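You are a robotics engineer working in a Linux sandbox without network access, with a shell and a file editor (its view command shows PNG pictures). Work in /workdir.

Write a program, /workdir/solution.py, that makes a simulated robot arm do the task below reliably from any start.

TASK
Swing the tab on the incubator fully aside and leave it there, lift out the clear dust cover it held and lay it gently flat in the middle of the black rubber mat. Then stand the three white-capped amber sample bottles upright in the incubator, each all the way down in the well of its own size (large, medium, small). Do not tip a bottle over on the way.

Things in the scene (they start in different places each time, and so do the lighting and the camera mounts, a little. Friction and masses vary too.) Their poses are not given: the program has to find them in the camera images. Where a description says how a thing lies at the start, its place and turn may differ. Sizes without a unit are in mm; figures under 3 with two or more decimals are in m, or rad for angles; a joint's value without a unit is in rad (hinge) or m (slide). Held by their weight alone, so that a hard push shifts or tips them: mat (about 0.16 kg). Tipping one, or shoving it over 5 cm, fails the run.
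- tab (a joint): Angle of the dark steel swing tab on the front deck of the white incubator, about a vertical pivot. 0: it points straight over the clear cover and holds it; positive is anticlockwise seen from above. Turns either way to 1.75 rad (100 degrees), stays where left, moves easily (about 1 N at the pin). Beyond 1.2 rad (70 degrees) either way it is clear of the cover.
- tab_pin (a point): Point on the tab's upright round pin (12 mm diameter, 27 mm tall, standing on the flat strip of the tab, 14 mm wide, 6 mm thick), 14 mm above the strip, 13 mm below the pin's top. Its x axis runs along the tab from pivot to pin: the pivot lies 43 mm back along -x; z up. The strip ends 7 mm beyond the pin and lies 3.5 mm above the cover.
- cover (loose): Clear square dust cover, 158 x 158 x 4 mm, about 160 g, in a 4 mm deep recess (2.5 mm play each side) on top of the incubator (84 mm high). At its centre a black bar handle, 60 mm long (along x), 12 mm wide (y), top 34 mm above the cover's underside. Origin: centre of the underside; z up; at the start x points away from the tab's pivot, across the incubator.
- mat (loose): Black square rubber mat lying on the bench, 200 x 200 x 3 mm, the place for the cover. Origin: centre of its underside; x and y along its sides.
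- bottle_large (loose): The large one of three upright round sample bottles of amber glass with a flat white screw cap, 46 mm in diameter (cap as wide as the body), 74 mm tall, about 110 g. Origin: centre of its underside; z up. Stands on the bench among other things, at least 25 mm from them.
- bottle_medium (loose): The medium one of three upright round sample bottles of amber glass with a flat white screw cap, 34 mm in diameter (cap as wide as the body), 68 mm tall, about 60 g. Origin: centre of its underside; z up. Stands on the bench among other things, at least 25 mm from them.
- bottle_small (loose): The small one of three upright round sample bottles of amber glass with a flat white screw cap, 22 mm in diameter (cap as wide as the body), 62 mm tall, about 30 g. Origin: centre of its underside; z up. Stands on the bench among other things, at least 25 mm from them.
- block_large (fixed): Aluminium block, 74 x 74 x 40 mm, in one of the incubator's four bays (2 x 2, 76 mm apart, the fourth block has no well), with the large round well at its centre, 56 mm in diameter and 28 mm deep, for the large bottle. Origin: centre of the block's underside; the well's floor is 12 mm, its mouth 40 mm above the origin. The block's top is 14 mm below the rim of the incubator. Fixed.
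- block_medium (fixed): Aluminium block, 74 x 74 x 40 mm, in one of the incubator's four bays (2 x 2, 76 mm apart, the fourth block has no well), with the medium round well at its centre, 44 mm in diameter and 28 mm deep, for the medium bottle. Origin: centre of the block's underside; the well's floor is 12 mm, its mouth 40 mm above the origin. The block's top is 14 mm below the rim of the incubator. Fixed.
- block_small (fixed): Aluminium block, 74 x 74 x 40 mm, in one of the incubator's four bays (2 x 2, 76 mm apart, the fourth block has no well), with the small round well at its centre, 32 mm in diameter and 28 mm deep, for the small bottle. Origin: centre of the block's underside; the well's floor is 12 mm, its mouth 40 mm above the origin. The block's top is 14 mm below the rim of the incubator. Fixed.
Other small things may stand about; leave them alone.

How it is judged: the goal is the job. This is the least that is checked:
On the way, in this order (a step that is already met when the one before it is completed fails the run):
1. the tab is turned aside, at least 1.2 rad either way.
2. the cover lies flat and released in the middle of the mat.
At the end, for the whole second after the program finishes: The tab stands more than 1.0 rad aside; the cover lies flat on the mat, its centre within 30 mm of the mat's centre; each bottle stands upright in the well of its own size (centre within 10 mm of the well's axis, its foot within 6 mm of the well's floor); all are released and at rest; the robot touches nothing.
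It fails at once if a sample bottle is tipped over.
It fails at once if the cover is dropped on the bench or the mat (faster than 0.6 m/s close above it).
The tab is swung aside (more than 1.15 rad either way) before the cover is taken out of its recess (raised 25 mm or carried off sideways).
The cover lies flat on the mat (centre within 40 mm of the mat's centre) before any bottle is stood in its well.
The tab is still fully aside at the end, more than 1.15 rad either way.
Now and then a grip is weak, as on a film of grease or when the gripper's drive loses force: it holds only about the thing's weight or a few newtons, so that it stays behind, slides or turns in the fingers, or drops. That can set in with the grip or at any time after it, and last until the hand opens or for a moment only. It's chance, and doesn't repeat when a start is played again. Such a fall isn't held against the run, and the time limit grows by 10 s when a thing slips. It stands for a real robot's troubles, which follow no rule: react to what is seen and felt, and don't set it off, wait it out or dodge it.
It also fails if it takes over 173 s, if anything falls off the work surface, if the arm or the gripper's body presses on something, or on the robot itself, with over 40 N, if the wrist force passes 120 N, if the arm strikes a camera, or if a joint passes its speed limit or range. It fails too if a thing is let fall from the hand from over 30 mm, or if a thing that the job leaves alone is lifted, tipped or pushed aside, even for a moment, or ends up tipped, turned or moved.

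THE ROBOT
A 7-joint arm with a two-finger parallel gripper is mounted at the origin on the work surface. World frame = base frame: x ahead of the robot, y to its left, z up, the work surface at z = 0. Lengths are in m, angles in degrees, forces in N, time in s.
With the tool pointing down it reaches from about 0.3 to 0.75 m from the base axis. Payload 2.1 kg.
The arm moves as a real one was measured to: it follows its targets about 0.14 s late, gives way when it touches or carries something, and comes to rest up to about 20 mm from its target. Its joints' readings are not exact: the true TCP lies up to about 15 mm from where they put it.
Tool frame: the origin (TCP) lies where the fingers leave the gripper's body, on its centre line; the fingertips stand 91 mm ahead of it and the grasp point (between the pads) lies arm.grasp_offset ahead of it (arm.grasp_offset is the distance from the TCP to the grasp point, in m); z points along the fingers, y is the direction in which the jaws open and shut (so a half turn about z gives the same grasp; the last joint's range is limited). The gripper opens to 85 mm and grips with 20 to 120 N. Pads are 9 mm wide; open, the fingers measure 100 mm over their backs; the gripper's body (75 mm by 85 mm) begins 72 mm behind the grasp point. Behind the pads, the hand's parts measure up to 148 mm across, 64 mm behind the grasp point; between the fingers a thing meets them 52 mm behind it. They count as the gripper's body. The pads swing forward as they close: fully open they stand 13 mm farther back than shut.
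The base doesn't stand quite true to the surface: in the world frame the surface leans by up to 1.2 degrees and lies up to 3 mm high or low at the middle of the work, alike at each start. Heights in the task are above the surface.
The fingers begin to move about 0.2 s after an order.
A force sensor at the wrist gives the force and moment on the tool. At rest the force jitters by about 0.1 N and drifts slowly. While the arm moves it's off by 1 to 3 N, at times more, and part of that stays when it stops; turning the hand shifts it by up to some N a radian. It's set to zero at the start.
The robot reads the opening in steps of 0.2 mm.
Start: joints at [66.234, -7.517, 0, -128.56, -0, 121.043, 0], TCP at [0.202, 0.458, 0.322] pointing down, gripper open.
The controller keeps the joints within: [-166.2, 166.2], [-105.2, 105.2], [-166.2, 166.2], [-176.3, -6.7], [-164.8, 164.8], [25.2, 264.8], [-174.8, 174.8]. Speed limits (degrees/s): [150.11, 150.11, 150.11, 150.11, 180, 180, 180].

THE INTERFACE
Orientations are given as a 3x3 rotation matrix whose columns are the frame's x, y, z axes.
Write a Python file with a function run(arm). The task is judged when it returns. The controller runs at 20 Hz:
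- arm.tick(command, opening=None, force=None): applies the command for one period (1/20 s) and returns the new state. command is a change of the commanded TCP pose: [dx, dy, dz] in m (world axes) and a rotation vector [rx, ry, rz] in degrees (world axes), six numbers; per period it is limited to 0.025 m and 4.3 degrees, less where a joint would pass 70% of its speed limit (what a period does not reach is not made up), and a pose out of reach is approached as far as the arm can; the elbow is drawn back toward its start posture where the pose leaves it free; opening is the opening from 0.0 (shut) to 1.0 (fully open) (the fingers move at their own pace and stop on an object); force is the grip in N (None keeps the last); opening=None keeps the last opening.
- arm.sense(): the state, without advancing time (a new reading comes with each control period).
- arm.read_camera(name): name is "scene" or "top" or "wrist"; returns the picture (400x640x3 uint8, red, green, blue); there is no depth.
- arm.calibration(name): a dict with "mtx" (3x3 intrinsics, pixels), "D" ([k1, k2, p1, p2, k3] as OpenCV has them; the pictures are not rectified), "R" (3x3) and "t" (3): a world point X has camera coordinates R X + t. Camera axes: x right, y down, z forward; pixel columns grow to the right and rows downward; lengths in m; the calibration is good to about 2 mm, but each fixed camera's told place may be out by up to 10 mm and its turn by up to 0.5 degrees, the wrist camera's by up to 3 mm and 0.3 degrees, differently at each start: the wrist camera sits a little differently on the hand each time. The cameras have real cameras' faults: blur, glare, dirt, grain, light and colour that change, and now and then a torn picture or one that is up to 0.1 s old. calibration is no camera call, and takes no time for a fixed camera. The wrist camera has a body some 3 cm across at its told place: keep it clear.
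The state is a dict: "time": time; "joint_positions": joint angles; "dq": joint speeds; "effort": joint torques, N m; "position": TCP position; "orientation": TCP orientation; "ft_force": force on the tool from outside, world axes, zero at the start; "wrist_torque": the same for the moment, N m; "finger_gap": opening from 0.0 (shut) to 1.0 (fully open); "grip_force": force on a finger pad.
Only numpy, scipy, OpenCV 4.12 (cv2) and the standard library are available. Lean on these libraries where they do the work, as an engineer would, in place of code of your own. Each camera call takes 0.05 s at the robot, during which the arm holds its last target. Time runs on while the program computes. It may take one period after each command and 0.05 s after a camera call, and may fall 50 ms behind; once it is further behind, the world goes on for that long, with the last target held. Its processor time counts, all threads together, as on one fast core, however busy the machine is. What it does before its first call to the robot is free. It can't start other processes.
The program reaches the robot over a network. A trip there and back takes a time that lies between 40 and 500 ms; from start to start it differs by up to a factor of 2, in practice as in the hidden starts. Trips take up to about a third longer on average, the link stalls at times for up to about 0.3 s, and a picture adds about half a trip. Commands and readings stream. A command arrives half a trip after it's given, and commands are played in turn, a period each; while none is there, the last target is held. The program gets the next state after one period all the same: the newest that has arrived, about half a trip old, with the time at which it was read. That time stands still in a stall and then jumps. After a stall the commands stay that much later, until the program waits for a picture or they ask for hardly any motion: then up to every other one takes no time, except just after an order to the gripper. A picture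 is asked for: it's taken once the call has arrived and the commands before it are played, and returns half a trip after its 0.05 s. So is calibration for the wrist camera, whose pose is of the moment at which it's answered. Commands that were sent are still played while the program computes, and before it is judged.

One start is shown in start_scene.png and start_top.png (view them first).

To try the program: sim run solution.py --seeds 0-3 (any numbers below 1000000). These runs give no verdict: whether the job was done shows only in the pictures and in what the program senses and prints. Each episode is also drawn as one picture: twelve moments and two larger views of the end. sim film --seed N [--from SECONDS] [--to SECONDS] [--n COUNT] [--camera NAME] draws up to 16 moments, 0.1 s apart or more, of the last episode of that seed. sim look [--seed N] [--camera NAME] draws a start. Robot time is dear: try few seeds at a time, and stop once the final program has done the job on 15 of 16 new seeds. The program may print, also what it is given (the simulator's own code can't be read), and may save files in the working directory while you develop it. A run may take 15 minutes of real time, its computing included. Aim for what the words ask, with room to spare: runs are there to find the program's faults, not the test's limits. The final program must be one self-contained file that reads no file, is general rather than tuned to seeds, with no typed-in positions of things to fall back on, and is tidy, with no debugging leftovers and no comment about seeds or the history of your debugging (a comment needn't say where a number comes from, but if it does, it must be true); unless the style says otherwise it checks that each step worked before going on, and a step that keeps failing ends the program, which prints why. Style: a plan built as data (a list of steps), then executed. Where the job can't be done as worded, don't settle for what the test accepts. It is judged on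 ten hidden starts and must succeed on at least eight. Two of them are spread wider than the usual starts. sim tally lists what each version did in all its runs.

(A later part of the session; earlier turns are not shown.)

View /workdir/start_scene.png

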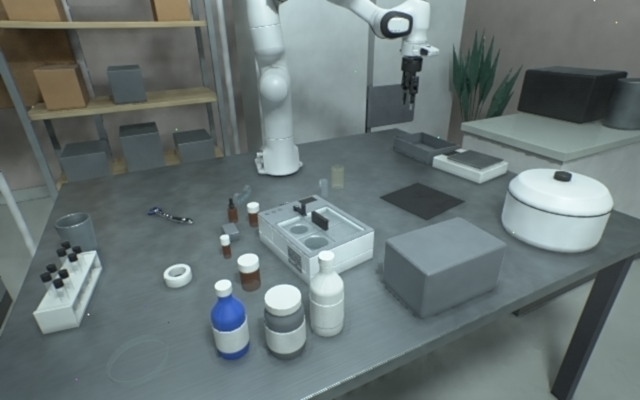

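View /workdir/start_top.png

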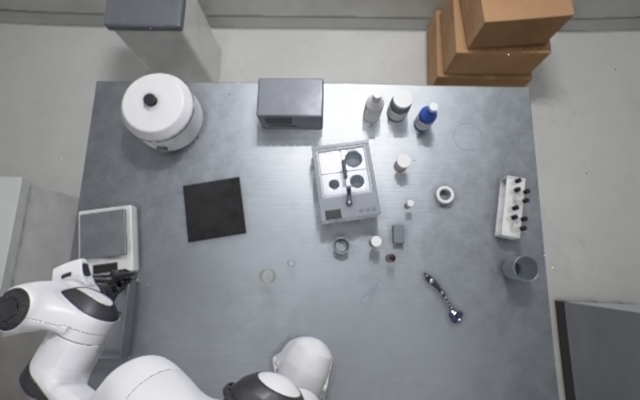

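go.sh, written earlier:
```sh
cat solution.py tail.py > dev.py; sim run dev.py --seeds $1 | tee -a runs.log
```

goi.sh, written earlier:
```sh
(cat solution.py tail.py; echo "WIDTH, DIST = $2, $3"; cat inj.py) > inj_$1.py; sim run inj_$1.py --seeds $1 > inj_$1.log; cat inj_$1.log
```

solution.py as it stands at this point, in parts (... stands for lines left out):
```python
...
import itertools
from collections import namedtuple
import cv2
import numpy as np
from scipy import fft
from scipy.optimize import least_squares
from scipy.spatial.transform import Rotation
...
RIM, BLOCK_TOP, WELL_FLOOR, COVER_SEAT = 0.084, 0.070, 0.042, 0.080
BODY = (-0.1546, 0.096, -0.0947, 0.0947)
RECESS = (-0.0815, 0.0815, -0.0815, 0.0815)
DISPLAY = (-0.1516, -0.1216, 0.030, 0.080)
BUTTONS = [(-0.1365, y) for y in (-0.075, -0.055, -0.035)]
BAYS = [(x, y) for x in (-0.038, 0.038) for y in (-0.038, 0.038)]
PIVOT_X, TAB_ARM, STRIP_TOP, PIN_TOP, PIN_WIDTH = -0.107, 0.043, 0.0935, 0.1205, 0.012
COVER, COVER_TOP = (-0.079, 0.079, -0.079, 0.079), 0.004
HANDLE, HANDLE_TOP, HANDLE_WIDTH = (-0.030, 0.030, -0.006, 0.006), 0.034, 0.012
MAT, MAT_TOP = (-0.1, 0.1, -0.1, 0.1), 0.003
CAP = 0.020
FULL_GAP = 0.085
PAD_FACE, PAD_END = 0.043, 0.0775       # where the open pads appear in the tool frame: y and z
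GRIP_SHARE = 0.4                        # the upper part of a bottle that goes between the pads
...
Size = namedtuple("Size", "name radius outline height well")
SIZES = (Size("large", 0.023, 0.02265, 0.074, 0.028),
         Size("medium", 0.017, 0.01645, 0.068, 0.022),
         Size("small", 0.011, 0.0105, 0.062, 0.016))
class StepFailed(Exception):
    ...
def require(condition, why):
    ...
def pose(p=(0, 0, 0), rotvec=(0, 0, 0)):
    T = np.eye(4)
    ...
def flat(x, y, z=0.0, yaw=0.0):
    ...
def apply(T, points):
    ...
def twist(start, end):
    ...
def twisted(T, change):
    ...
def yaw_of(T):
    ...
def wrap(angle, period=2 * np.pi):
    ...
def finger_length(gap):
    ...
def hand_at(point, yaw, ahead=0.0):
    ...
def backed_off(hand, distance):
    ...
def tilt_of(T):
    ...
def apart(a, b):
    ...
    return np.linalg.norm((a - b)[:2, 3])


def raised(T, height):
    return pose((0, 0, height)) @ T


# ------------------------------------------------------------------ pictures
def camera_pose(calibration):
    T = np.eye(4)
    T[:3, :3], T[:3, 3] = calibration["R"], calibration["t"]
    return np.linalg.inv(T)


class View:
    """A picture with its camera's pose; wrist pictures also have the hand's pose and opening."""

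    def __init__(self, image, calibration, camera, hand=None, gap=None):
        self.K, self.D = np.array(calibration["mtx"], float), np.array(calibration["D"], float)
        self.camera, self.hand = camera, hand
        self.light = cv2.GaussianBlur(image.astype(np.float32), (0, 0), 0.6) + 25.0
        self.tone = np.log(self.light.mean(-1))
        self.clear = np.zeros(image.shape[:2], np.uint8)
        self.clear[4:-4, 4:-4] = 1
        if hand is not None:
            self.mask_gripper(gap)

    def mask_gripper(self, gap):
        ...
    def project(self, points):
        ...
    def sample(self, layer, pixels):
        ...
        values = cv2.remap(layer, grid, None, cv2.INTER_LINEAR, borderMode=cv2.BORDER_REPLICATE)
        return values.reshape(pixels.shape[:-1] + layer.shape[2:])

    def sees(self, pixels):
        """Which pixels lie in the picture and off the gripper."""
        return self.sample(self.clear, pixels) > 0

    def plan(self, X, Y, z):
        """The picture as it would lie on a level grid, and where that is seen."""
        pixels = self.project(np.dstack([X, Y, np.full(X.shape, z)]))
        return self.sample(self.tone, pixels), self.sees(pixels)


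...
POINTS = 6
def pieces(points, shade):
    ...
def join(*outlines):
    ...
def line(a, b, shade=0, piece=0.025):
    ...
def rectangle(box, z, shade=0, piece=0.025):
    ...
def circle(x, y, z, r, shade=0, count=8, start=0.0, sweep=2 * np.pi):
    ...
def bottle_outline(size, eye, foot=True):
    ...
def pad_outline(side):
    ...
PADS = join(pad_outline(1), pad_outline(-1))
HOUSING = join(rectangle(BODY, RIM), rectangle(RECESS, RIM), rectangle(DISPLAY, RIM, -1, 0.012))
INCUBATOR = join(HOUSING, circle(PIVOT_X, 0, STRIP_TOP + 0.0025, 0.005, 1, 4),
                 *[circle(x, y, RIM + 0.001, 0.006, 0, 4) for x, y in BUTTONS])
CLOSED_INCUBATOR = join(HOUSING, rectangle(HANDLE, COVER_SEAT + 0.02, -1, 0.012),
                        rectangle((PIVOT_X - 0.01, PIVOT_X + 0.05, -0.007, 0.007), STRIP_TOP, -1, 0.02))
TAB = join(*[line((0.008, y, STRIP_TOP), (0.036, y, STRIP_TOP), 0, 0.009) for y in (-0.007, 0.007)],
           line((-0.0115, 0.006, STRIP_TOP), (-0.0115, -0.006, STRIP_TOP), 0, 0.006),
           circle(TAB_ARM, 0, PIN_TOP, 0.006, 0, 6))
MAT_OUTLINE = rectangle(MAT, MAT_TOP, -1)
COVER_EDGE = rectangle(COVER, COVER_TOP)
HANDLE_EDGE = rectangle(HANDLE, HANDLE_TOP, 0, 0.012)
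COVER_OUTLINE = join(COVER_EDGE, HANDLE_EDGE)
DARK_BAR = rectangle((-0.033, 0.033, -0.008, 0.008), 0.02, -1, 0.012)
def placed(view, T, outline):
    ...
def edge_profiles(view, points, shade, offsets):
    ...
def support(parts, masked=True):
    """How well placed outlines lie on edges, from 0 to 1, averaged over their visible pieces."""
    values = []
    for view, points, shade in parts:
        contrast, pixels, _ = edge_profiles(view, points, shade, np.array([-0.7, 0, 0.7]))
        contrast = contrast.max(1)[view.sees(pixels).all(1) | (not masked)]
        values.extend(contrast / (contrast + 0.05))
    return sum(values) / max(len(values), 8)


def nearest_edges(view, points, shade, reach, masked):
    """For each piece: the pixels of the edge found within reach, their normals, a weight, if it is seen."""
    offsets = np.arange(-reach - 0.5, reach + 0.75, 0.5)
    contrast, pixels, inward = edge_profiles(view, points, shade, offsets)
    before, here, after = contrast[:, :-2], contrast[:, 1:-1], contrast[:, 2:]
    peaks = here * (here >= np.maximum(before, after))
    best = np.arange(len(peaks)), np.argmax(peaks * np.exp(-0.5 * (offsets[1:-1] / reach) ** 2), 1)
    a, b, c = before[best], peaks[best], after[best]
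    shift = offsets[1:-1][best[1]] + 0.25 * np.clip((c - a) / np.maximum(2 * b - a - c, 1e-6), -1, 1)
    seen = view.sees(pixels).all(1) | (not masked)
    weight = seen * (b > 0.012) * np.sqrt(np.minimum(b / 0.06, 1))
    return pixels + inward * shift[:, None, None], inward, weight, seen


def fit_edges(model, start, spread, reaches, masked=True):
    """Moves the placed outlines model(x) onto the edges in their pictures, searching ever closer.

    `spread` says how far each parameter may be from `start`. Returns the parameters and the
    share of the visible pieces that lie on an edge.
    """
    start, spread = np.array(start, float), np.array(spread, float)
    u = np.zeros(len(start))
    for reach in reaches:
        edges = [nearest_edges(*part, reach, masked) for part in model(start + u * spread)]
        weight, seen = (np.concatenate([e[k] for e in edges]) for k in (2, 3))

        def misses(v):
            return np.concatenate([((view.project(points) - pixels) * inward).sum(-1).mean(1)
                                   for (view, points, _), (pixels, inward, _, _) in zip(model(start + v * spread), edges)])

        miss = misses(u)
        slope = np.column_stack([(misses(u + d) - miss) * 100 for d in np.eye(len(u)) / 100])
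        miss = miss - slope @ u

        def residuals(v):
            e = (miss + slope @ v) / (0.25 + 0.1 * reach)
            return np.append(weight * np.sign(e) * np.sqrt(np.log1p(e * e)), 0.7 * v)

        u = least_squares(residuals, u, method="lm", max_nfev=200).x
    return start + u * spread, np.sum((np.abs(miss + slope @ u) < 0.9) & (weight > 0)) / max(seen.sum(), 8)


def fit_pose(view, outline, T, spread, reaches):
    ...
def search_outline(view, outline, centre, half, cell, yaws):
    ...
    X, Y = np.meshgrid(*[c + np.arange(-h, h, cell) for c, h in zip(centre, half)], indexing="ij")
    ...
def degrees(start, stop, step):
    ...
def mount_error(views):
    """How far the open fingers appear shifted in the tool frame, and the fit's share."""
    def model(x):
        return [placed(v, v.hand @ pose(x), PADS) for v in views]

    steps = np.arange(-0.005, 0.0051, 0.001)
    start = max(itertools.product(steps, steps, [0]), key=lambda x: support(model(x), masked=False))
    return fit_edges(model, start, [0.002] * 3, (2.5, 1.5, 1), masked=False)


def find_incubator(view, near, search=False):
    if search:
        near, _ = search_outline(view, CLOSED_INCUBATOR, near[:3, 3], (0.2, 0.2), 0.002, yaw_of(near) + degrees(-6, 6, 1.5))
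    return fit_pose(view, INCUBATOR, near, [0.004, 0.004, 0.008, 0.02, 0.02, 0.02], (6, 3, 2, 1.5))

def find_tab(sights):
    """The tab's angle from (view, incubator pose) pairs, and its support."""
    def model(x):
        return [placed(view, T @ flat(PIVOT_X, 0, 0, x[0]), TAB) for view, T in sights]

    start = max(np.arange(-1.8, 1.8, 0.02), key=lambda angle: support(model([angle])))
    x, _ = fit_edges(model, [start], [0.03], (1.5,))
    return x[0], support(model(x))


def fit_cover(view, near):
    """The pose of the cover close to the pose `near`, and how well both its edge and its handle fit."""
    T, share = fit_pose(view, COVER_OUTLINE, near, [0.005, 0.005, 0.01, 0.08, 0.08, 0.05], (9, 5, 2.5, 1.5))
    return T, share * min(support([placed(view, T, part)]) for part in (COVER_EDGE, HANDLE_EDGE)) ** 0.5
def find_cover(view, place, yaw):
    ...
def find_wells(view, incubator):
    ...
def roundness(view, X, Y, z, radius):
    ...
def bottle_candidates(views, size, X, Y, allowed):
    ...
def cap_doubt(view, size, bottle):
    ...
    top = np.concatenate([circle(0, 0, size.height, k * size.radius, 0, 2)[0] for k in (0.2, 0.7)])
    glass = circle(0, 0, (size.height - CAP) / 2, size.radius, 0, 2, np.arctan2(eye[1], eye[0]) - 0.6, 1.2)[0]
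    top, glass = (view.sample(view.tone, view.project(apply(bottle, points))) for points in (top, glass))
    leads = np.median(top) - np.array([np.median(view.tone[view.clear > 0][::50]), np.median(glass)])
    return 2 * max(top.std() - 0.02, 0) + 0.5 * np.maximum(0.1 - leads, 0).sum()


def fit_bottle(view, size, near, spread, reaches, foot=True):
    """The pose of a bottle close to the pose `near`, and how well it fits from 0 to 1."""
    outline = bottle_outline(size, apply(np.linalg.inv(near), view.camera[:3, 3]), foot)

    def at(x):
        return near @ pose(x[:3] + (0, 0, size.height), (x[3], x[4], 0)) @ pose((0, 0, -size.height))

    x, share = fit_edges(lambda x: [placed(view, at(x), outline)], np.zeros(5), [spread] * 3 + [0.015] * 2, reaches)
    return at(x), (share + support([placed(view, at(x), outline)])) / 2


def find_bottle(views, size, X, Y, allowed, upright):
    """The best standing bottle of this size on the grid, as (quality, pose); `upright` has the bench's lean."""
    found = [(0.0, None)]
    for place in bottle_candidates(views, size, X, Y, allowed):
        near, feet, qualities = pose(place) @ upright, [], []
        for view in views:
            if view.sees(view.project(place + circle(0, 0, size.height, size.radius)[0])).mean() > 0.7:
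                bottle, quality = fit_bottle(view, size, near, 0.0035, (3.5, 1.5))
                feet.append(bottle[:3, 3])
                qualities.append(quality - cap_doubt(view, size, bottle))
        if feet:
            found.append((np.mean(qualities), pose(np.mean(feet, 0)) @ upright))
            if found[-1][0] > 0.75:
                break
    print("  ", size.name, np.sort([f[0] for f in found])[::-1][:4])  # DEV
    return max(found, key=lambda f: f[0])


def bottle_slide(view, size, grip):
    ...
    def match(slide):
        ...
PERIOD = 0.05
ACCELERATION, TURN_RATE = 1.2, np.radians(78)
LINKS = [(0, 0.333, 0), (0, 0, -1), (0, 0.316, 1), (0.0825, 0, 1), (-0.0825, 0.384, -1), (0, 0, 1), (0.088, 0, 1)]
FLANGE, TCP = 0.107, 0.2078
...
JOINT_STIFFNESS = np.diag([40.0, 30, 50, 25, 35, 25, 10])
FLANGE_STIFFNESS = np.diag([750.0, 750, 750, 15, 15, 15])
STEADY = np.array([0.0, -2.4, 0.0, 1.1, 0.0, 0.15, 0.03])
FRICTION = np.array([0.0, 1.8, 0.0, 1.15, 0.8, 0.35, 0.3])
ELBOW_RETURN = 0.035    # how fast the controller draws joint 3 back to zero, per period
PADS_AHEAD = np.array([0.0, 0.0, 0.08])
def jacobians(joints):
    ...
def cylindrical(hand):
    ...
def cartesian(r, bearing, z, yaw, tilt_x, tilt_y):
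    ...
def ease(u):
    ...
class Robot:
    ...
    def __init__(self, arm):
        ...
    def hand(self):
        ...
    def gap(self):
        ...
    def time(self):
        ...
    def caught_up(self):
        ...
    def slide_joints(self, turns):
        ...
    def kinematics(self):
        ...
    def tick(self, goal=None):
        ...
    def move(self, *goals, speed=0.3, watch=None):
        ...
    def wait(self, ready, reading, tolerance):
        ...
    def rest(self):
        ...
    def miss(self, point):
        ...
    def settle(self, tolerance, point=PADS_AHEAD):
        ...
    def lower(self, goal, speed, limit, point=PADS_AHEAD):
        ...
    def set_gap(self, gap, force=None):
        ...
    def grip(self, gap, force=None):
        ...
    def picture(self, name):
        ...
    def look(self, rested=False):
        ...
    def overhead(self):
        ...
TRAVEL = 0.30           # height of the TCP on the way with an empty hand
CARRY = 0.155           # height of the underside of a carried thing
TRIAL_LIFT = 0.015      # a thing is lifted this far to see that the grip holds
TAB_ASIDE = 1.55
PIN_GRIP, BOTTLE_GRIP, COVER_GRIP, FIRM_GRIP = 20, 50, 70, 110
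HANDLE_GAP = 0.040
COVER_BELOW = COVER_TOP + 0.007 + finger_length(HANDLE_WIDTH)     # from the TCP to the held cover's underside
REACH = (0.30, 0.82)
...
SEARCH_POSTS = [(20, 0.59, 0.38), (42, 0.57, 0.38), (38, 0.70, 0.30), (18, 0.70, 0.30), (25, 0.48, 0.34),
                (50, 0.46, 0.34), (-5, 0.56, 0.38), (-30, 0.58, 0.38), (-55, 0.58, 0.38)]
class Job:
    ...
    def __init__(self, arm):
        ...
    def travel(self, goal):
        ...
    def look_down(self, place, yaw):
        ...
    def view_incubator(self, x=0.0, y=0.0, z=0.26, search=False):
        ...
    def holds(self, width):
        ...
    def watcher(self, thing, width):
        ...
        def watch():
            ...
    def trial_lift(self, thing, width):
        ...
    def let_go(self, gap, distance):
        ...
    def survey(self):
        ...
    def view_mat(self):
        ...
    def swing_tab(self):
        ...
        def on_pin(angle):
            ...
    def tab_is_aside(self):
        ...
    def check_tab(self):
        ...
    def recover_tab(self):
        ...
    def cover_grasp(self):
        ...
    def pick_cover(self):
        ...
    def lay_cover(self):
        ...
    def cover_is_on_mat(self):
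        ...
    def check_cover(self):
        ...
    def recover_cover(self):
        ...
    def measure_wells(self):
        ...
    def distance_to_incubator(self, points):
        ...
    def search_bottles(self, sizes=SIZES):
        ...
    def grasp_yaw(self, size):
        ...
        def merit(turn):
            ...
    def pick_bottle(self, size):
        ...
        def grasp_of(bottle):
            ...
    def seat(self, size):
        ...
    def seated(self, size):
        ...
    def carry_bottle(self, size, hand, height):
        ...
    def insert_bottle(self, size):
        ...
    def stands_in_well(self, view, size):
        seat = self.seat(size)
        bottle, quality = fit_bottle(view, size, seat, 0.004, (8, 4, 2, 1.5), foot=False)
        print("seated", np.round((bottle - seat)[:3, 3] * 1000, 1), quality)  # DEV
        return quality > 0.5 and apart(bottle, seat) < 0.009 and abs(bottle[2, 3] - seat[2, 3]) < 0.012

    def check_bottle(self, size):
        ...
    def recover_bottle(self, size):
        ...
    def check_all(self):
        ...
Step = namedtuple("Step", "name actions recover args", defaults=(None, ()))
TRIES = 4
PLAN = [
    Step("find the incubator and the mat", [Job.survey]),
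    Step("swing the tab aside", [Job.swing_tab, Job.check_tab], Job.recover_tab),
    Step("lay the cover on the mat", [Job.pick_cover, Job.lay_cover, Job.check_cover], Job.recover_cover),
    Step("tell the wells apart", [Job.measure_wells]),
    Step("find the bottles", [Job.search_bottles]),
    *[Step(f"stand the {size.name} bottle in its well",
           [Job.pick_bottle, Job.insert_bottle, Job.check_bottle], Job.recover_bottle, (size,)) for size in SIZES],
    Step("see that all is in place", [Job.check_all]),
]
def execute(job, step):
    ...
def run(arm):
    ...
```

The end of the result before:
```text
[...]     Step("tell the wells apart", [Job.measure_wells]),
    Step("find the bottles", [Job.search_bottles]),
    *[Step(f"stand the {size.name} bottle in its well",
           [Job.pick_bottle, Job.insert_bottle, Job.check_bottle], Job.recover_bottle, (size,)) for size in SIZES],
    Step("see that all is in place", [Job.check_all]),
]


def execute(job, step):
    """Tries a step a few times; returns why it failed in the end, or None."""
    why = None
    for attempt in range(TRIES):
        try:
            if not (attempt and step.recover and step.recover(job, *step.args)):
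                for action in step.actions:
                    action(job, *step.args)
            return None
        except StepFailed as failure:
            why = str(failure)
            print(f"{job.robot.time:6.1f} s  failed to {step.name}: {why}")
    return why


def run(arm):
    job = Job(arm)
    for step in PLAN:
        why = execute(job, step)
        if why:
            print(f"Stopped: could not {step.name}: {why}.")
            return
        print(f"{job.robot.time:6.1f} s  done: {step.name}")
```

```bash
cd /workdir && cat go.sh tail.py ld.py show.py goi.sh; ls r | tail -40; grep -n "" runs.log | tail -120 | grep -v 'miss\|slide '
```

```bash
cd /workdir && python show.py r/230307654.pkl && sim tally
```

View /workdir/m.png

```text
cat solution.py tail.py > dev.py; sim run dev.py --seeds $1 | tee -a runs.log


import pickle, os, time as _t
np.set_printoptions(precision=2, suppress=True, linewidth=150)
_run = run
def run(arm):
    pics, log = [], []
    _tick, _look, _over = Robot.tick, Robot.look, Robot.picture
    def tick(self, *a, **k):
        _tick(self, *a, **k); log.append((self.state, self.goal, self.opening, self.trim))
    def picture(self, name):
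        im = _over(self, name); pics.append((name, im, self.hand, self.gap, self.mount, self.state['time'], self.lens if name=='wrist' else arm.calibration(name))); return im
    Robot.tick, Robot.picture = tick, picture
    try:
        _run(arm)
    finally:
        name = 'r/%d.pkl' % int(_t.time() * 1000 % 1e9)
        pickle.dump((pics, log), open(name, 'wb')); print('saved', name)
import pickle,glob,re; from solution import *; import solution as S
np.set_printoptions(precision=2,suppress=True,linewidth=170)
def load(f):
    pics,log=pickle.load(open(f,'rb')); mount=pics[-1][4]
    return [View(im,c,H@mount,H,g) if n=='wrist' else View(im,c,camera_pose(c)) for n,im,H,g,m,t,c in pics],pics,log
def inc(V):
    top=[v for v in V if v.hand is None][0]
    return search_outline(top,CLOSED_INCUBATOR,(0.5,0,0),(0.45,0.7),0.004,degrees(-28,28,4))[0]
import sys,pickle,cv2,numpy as np
pics,log=pickle.load(open(sys.argv[1],'rb'))
idx=[int(a) for a in sys.argv[2:]] or range(len(pics))
ims=[]
for i in idx:
    im=pics[i][1].copy()
    if len(idx)>9: im=np.ascontiguousarray(im[:330,120:500])
    cv2.putText(im,f'{i} t={pics[i][5]:.1f}',(5,20),0,0.6,(255,0,0),2); ims.append(im)
n=5 if len(idx)>9 else 3
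while len(ims)%n: ims.append(0*ims[0])
cv2.imwrite('m.png',np.vstack([np.hstack(ims[i:i+n]) for i in range(0,len(ims),n)])[...,::-1])
(cat solution.py tail.py; echo "WIDTH, DIST = $2, $3"; cat inj.py) > inj_$1.py; sim run inj_$1.py --seeds $1 > inj_$1.log; cat inj_$1.log
227081766.pkl
227588772.pkl
227610810.pkl
227627003.pkl
228142723.pkl
228148985.pkl
228157396.pkl
228221742.pkl
228550449.pkl
228562805.pkl
228581029.pkl
228610343.pkl
229890646.pkl
230092345.pkl
230304494.pkl
230307654.pkl
726:    cover down True [ 0.61  0.   -0.65] [-3.29 -1.69  4.87]
727:    cover 0.849213115919416 [0.03 0.17 5.36] 1.4014027862061393
728:      34.5 s  done: lay the cover on the mat
729:    inc [642.4  38.7   4.1] 0.89
730:    wells {'large': (-0.038, 0.038), 'medium': (0.038, -0.038), 'small': (-0.038, -0.038)} 0.8835271704180766
731:      38.3 s  done: tell the wells apart
732:       large [0.86 0.  ]
733:       medium [0.83 0.  ]
734:       small [0.83 0.  ]
735:      43.3 s  done: find the bottles
736:    large [ 467.6 -498.7   11.7] [-2.2  2.1  5.7] [-1.35  2.42] 0.81 0.0
739:    gripped 43.9 [  0.8   2.  131.9]
741:    local [-0.39 -0.07 -0.1 ] 0.9206349206349206
744:    down True [ 2.3  0.7 -1.6] [-0.72  0.4   2.46]
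745:    seated [ 0.5 -1.1 -1.5] 0.8621263989645707
746:      63.5 s  done: stand the large bottle in its well
747:    medium [ 491.4 -296.3    6.3] [-1.4  0.5  3.5] [-1.13  1.97] 0.85 0.0
750:    gripped 31.8 [  0.5   1.2 130.5]
752:    local [ 0.27 -1.53 -0.54] 0.7906976744186046
755:    down True [ 2.1  0.3 -1.4] [-0.39  0.56  3.  ]
756:    seated [ 2.5 -1.5 -1.9] 0.8870897380912188
757:      82.1 s  done: stand the medium bottle in its well
758:    small [ 602.8 -211.8    6.2] [-2.9  0.2  6.3] [-1.66  2.1 ] 0.83 0.0
761:    gripped 19.5 [  1.3   1.4 127. ]
763:    local [-0.76 -0.06 -0.11] 0.96875
766:    down True [ 2.2 -0.1 -1.6] [-0.42  0.49  3.44]
767:    seated [ 1.8 -1.5 -3.2] 0.7601431231386173
768:      99.5 s  done: stand the small bottle in its well
769:    inc [641.4  38.6   2.3] 0.96
770:    tab 1.55669368027561 0.7087897631453017
771:    seated [-0.  -2.6  7. ] 0.8091772662236372
772:    seated [ 3.5 -2.6  0.4] 0.9166855551825932
773:    seated [ 1.  -2.3  0.2] 0.873386001181661
774:     101.5 s  done: see that all is in place
775:    saved r/230304494.pkl
776:seed 23: ran (101.83 s, 2.98 s of it while the program computed)
777:  peaks (forces smoothed over 0.04 s; joint_speed as a share of its limit): {'wrist_N': 7.11, 'joint_speed': 0.4}
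778:  printed:
779:    mat [590.8 329.5  -0.6] 1.0
780:    inc [ 619.  -104.7    7. ] 0.9
781:    inc [ 620.1 -104.4    9.3] 0.92
782:    mount [ 0.9   0.37 -2.74] 0.875 tab 0.17100940881112484 0.7968371070349841
783:       8.6 s  done: find the incubator and the mat
786:    inc [ 619.9 -104.1    6.8] 0.9
787:    tab 1.524812476028951 0.7194608776059385
788:      19.8 s  done: swing the tab aside
792:    cover down True [ 0.23 -0.48  1.92] [-2.33 -1.8   3.94]
793:    cover 0.8932430302619552 [-0.41 -0.4   5.42] 1.502625117786066
794:      33.2 s  done: lay the cover on the mat
795:    inc [ 619.9 -103.6    6.6] 0.88
796:    wells {'large': (0.038, 0.038), 'medium': (-0.038, 0.038), 'small': (0.038, -0.038)} 0.7969823122997336
797:      36.9 s  done: tell the wells apart
798:       large [0.58 0.28 0.27 0.24]
799:       medium [0.81 0.  ]
800:       small [ 0.79  0.   -0.11]
801:       large [0.66 0.32 0.3  0.26]
802:      45.8 s  done: find the bottles
803:    large [ 605.2 -328.     6. ] [-3.5  0.9  2.4] [-1.68  1.8 ] 0.64 0.0
806:    gripped 44.1 [  1.6   0.9 132.4]
808:    local [ 0.76 -0.4  -0.4 ] 0.6666666666666666
811:    down True [ 1.8  0.2 -5.2] [-1.09 -1.27  2.81]
812:    seated [-0.3 -0.4 -0.7] 0.7981867241509805
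813:      62.8 s  done: stand the large bottle in its well
814:    medium [ 479.2 -439.2    9. ] [-3.1  2.3  5.3] [-1.68  1.87] 0.67 0.0
817:    gripped 31.8 [  1.5   1.2 130. ]
819:    local [-1.74 -0.42  0.39] 0.9523809523809523
822:    down True [ 2.1  0.1 -3.5] [-0.95 -1.06  2.12]
823:    seated [-0.4 -0.3  6.8] 0.6342450702322788
824:      81.1 s  done: stand the medium bottle in its well
825:    small [ 345.4 -260.8   -1.6] [ 0.9 -0.6 -3.4] [-1.88  1.65] 0.56 0.0
828:    gripped 19.7 [  1.5   1.  128.5]
830:    local [ 0.97 -1.19  0.03] 0.8888888888888888
833:    down False [ 1.2  0.1 -6.8] [-1.1  -0.77  2.45]
834:    seated [-1.5  0.5  1.6] 0.5138844221992018
835:      98.1 s  done: stand the small bottle in its well
836:    inc [ 619.8 -104.2    6.8] 0.9
837:    tab 1.5242789992203467 0.692946810766954
838:    seated [ 1.6 -1.3 -0.4] 0.7880722520994743
839:    seated [ 1.3 -1.4 -1.5] 0.8031745407538144
840:    seated [ 1.  -1.1 -2. ] 0.5098104456913086
841:     100.4 s  done: see that all is in place
842:    saved r/230307654.pkl
843:seed 22 drawn, picture: /workdir/pics/film_22_22.png
844:seed 23 drawn, picture: /workdir/pics/film_22_23.png
845:2 run
```

```text
version 1, p0.py: 1 runs, on seeds 0; peak wrist force 1 N, highest fall 0 mm, largest shift of a thing to be left alone 0 mm
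version 2, p1.py: 3 runs, on seeds 0,2,4; peak wrist force 1 N, highest fall 0 mm, largest shift of a thing to be left alone 0 mm
version 3, p2.py: 1 runs, on seeds 102; peak wrist force 1 N, highest fall 0 mm, largest shift of a thing to be left alone 0 mm
version 4, dev.py: 1 runs, on seeds 0; peak wrist force 9 N, highest fall 14 mm, largest shift of a thing to be left alone 0 mm
version 5, p3.py: 1 runs, on seeds 0; peak wrist force 0 N, highest fall 0 mm, largest shift of a thing to be left alone 0 mm
version 6, dev.py: 3 runs, on seeds 1-2,102; peak wrist force 10 N, highest fall 2 mm, largest shift of a thing to be left alone 0 mm
version 7, dev.py: 4 runs, on seeds 10-13; peak wrist force 9 N, highest fall 0 mm, largest shift of a thing to be left alone 0 mm
version 8, dev.py: 4 runs, on seeds 14-17; peak wrist force 13 N, highest fall 1 mm, largest shift of a thing to be left alone 0 mm
version 9, inj_20.py: 1 runs, on seeds 20; peak wrist force 8 N, highest fall 49 mm, largest shift of a thing to be left alone 0 mm
version 10, inj_21.py: 1 runs, on seeds 21; peak wrist force 9 N, highest fall 57 mm, largest shift of a thing to be left alone 0 mm
version 11, dev.py: 2 runs, on seeds 22-23; peak wrist force 10 N, highest fall 0 mm, largest shift of a thing to be left alone 0 mm
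The program as it stands hasn't run.
```

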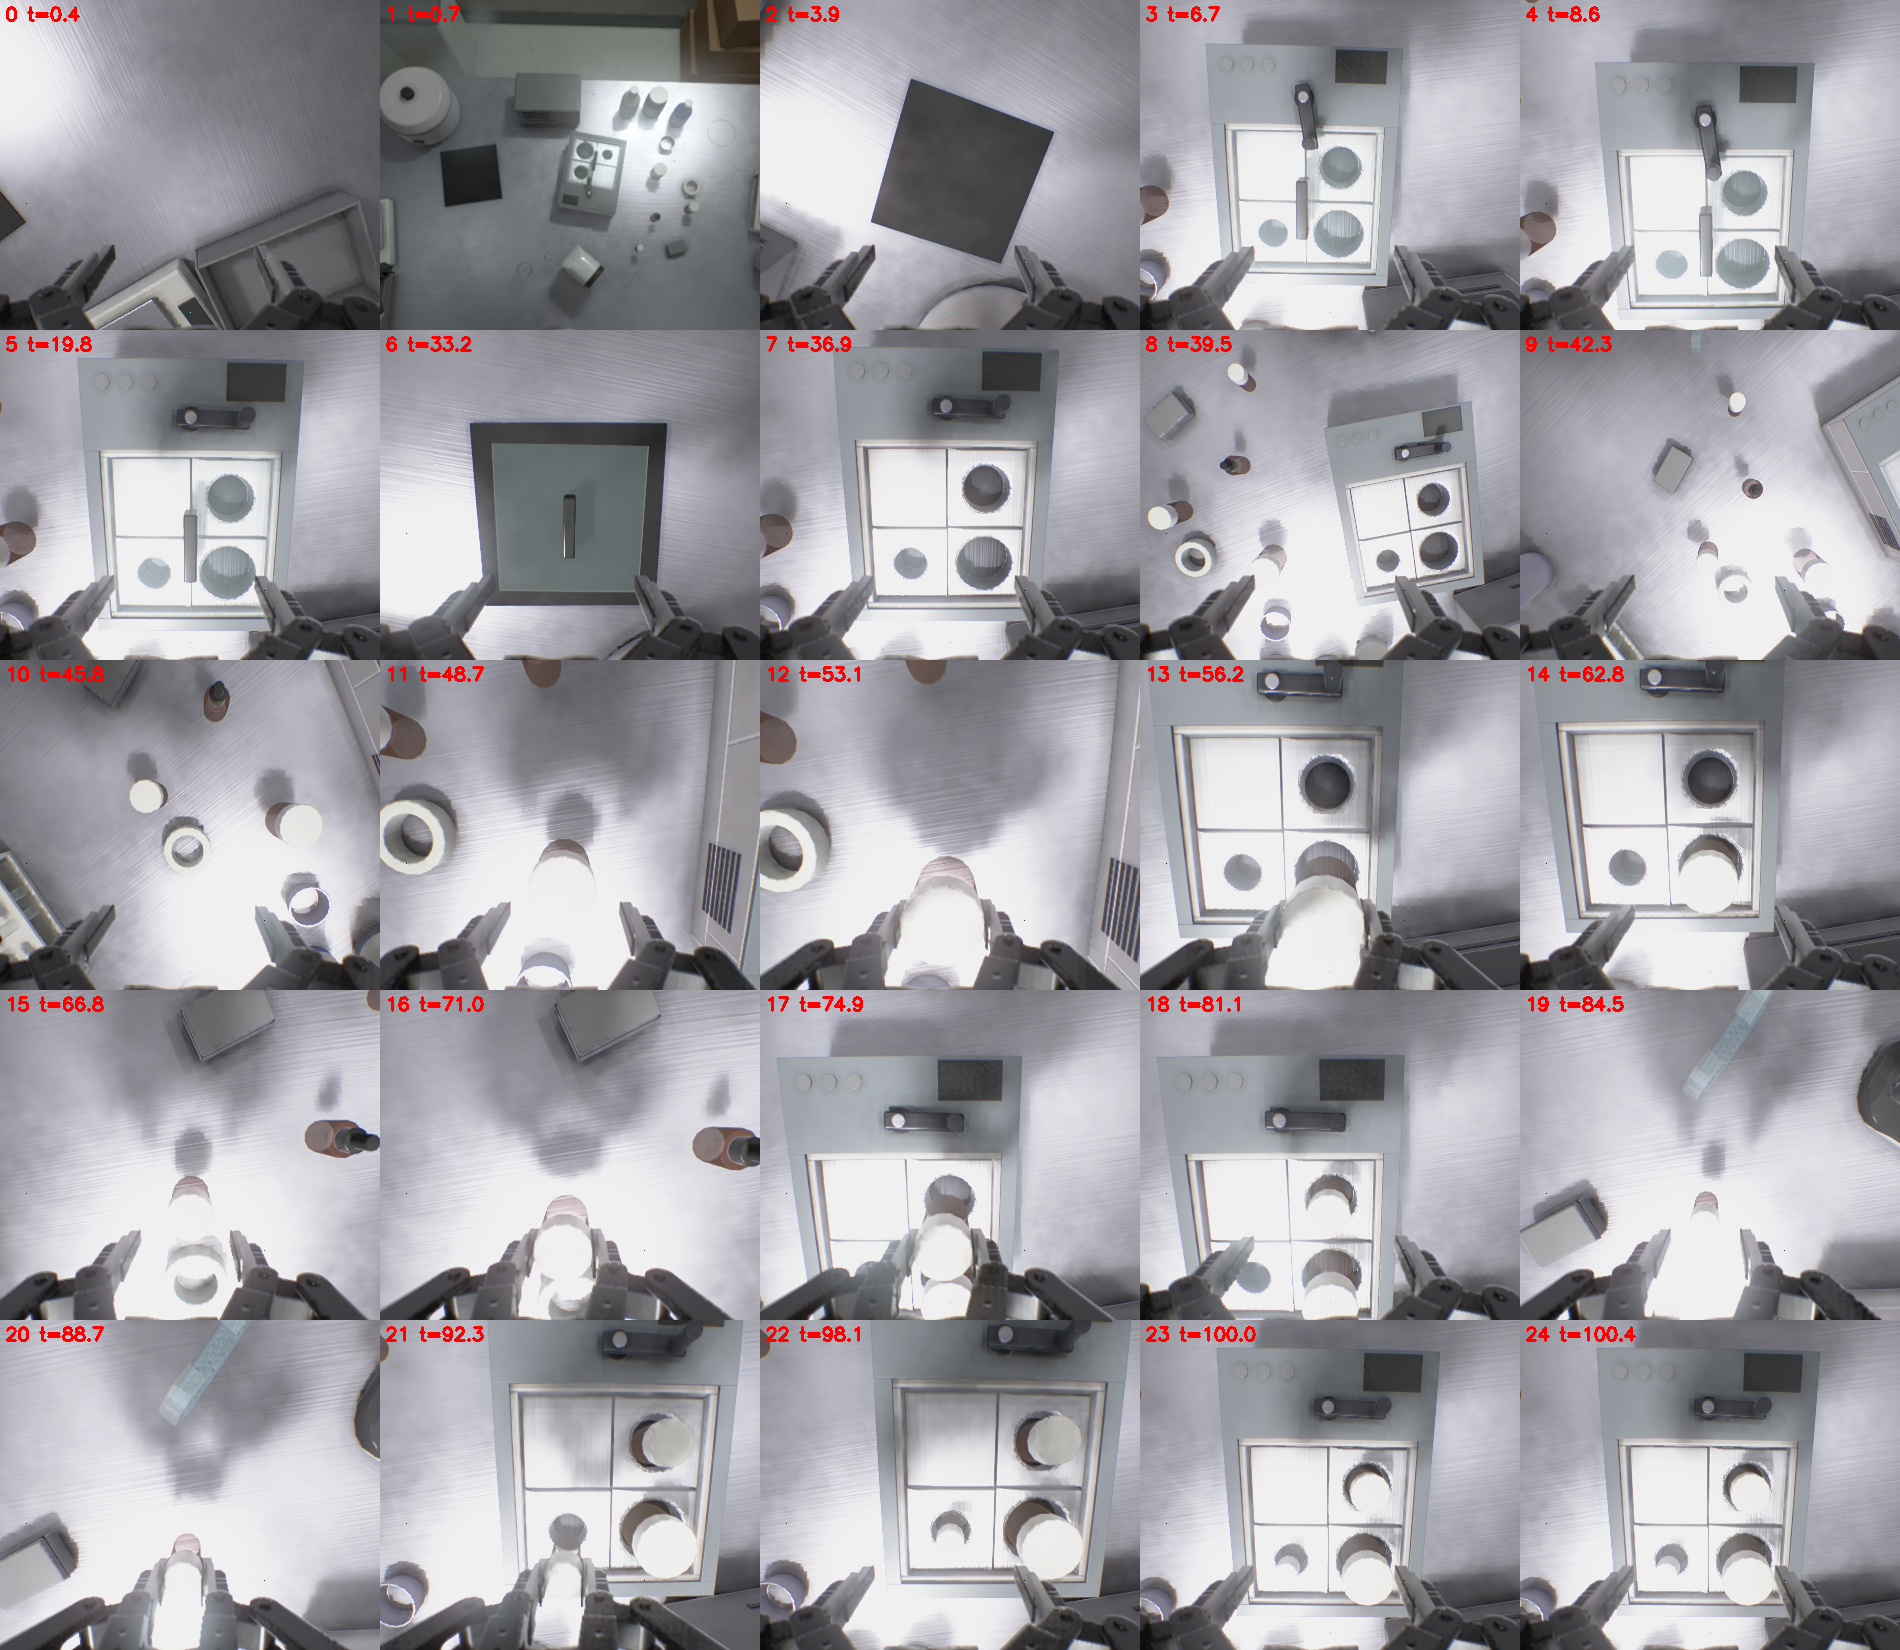

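```bash
cd /workdir && cp solution.py v11.py && python - <<'E'
s=open('solution.py').read()
def rep(a,b,n=1):
    global s
    assert s.count(a)==n,(a,s.count(a))
    s=s.replace(a,b)
rep('''        self.clear = np.zeros(image.shape[:2], np.uint8)
''','''        self.glare = cv2.erode((self.tone > np.log(WHITE + 25.0)).astype(np.float32), np.ones((3, 3)))
        self.clear = np.zeros(image.shape[:2], np.uint8)
''')
rep('''# ------------------------------------------------------------------ pictures
''','''# ------------------------------------------------------------------ pictures
WHITE = 230     # brighter pixels show next to no contrast


''')
rep('''    def plan(self, X, Y, z):''','''    def dazzled(self, pixels):
        """Which rows of pixels lie in glare."""
        return self.sample(self.glare, pixels).mean(-1) > 0.6

    def plan(self, X, Y, z):''')
rep('''    """How well placed outlines lie on edges, from 0 to 1, averaged over their visible pieces."""''',
'''    """How well the visible pieces of placed outlines lie on edges, from 0 to 1; in glare they count half."""''')
rep('''        contrast = contrast.max(1)[view.sees(pixels).all(1) | (not masked)]
        values.extend(contrast / (contrast + 0.05))
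''','''        contrast = contrast.max(1)
        value = np.where(view.dazzled(pixels), 0.5, contrast / (contrast + 0.05))
        values.extend(value[view.sees(pixels).all(1) | (not masked)])
''')
rep('''    """For each piece: the pixels of the edge found within reach, their normals, a weight, if it is seen."""''',
'''    """For each piece: the edge's pixels found within reach, their normals, a weight, if seen, if in glare."""''')
rep('''inward, weight, seen


''','''inward, weight, seen, seen & view.dazzled(pixels)


''')
rep('''    share of the visible pieces that lie on an edge.''','''    share of the visible pieces that lie on an edge; in glare they count half.''')
rep('''        weight, seen = (np.concatenate([e[k] for e in edges]) for k in (2, 3))''','''        weight, seen, dazzled = (np.concatenate([e[k] for e in edges]) for k in (2, 3, 4))''')
rep('''(pixels, inward, _, _) in zip''','''(pixels, inward, *_) in zip''')
rep('''    return start + u * spread, np.sum((np.abs(miss + slope @ u) < 0.9) & (weight > 0)) / max(seen.sum(), 8)''',
'''    on_edge = (np.abs(miss + slope @ u) < 0.9) & (weight > 0)
    return start + u * spread, np.maximum(on_edge, 0.5 * dazzled).sum() / max(seen.sum(), 8)''')
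rep('''def fit_bottle(view, size, near, spread, reaches, foot=True):
    """The pose of a bottle close to the pose `near`, and how well it fits from 0 to 1."""
    outline = bottle_outline(size, apply(np.linalg.inv(near), view.camera[:3, 3]), foot)
''','''def fit_bottle(views, size, near, spread, reaches, foot=True):
    """The pose of a bottle close to the pose `near`, and how well it fits from 0 to 1."""
    outlines = [bottle_outline(size, apply(np.linalg.inv(near), view.camera[:3, 3]), foot) for view in views]
''')
rep('''    x, share = fit_edges(lambda x: [placed(view, at(x), outline)], np.zeros(5), [spread] * 3 + [0.015] * 2, reaches)
    return at(x), (share + support([placed(view, at(x), outline)])) / 2
''','''    def model(x):
        return [placed(view, at(x), outline) for view, outline in zip(views, outlines)]

    x, share = fit_edges(model, np.zeros(5), [spread] * 3 + [0.015] * 2, reaches)
    return at(x), (share + support(model(x))) / 2


def locate_bottle(views, size, expected):
    """Like fit_bottle, for a bottle that may stand a centimetre from where it is expected."""
    starts = [pose((x, y, 0)) @ expected for x in (-0.004, 0.004) for y in (-0.004, 0.004)]
    near, _ = max((fit_bottle(views, size, T, 0.005, (8, 4)) for T in starts), key=lambda fit: fit[1])
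    return fit_bottle(views, size, near, 0.005, (3, 1.5))
''')
rep("fit_bottle(view, size, near, 0.0035","fit_bottle([view], size, near, 0.0035")
rep("fit_bottle(view, size, seat","fit_bottle([view], size, seat")
open('solution.py','w').write(s)
E
ls *.py; cat tb*.py 2>/dev/null | head -60
```

```text
dev.py
dl.py
gf.py
inj.py
inj_20.py
inj_21.py
kin.py
ld.py
lg.py
p0.py
p1.py
p2.py
p2_tail.py
p3.py
show.py
solution.py
t1.py
t10.py
t11.py
t12.py
t13.py
t14.py
t15.py
t16.py
t17.py
t18.py
t2.py
t3.py
t4.py
t5.py
t6.py
t7.py
t8.py
t9.py
tail.py
tri.py
v11.py
vis.py
vis2.py
```

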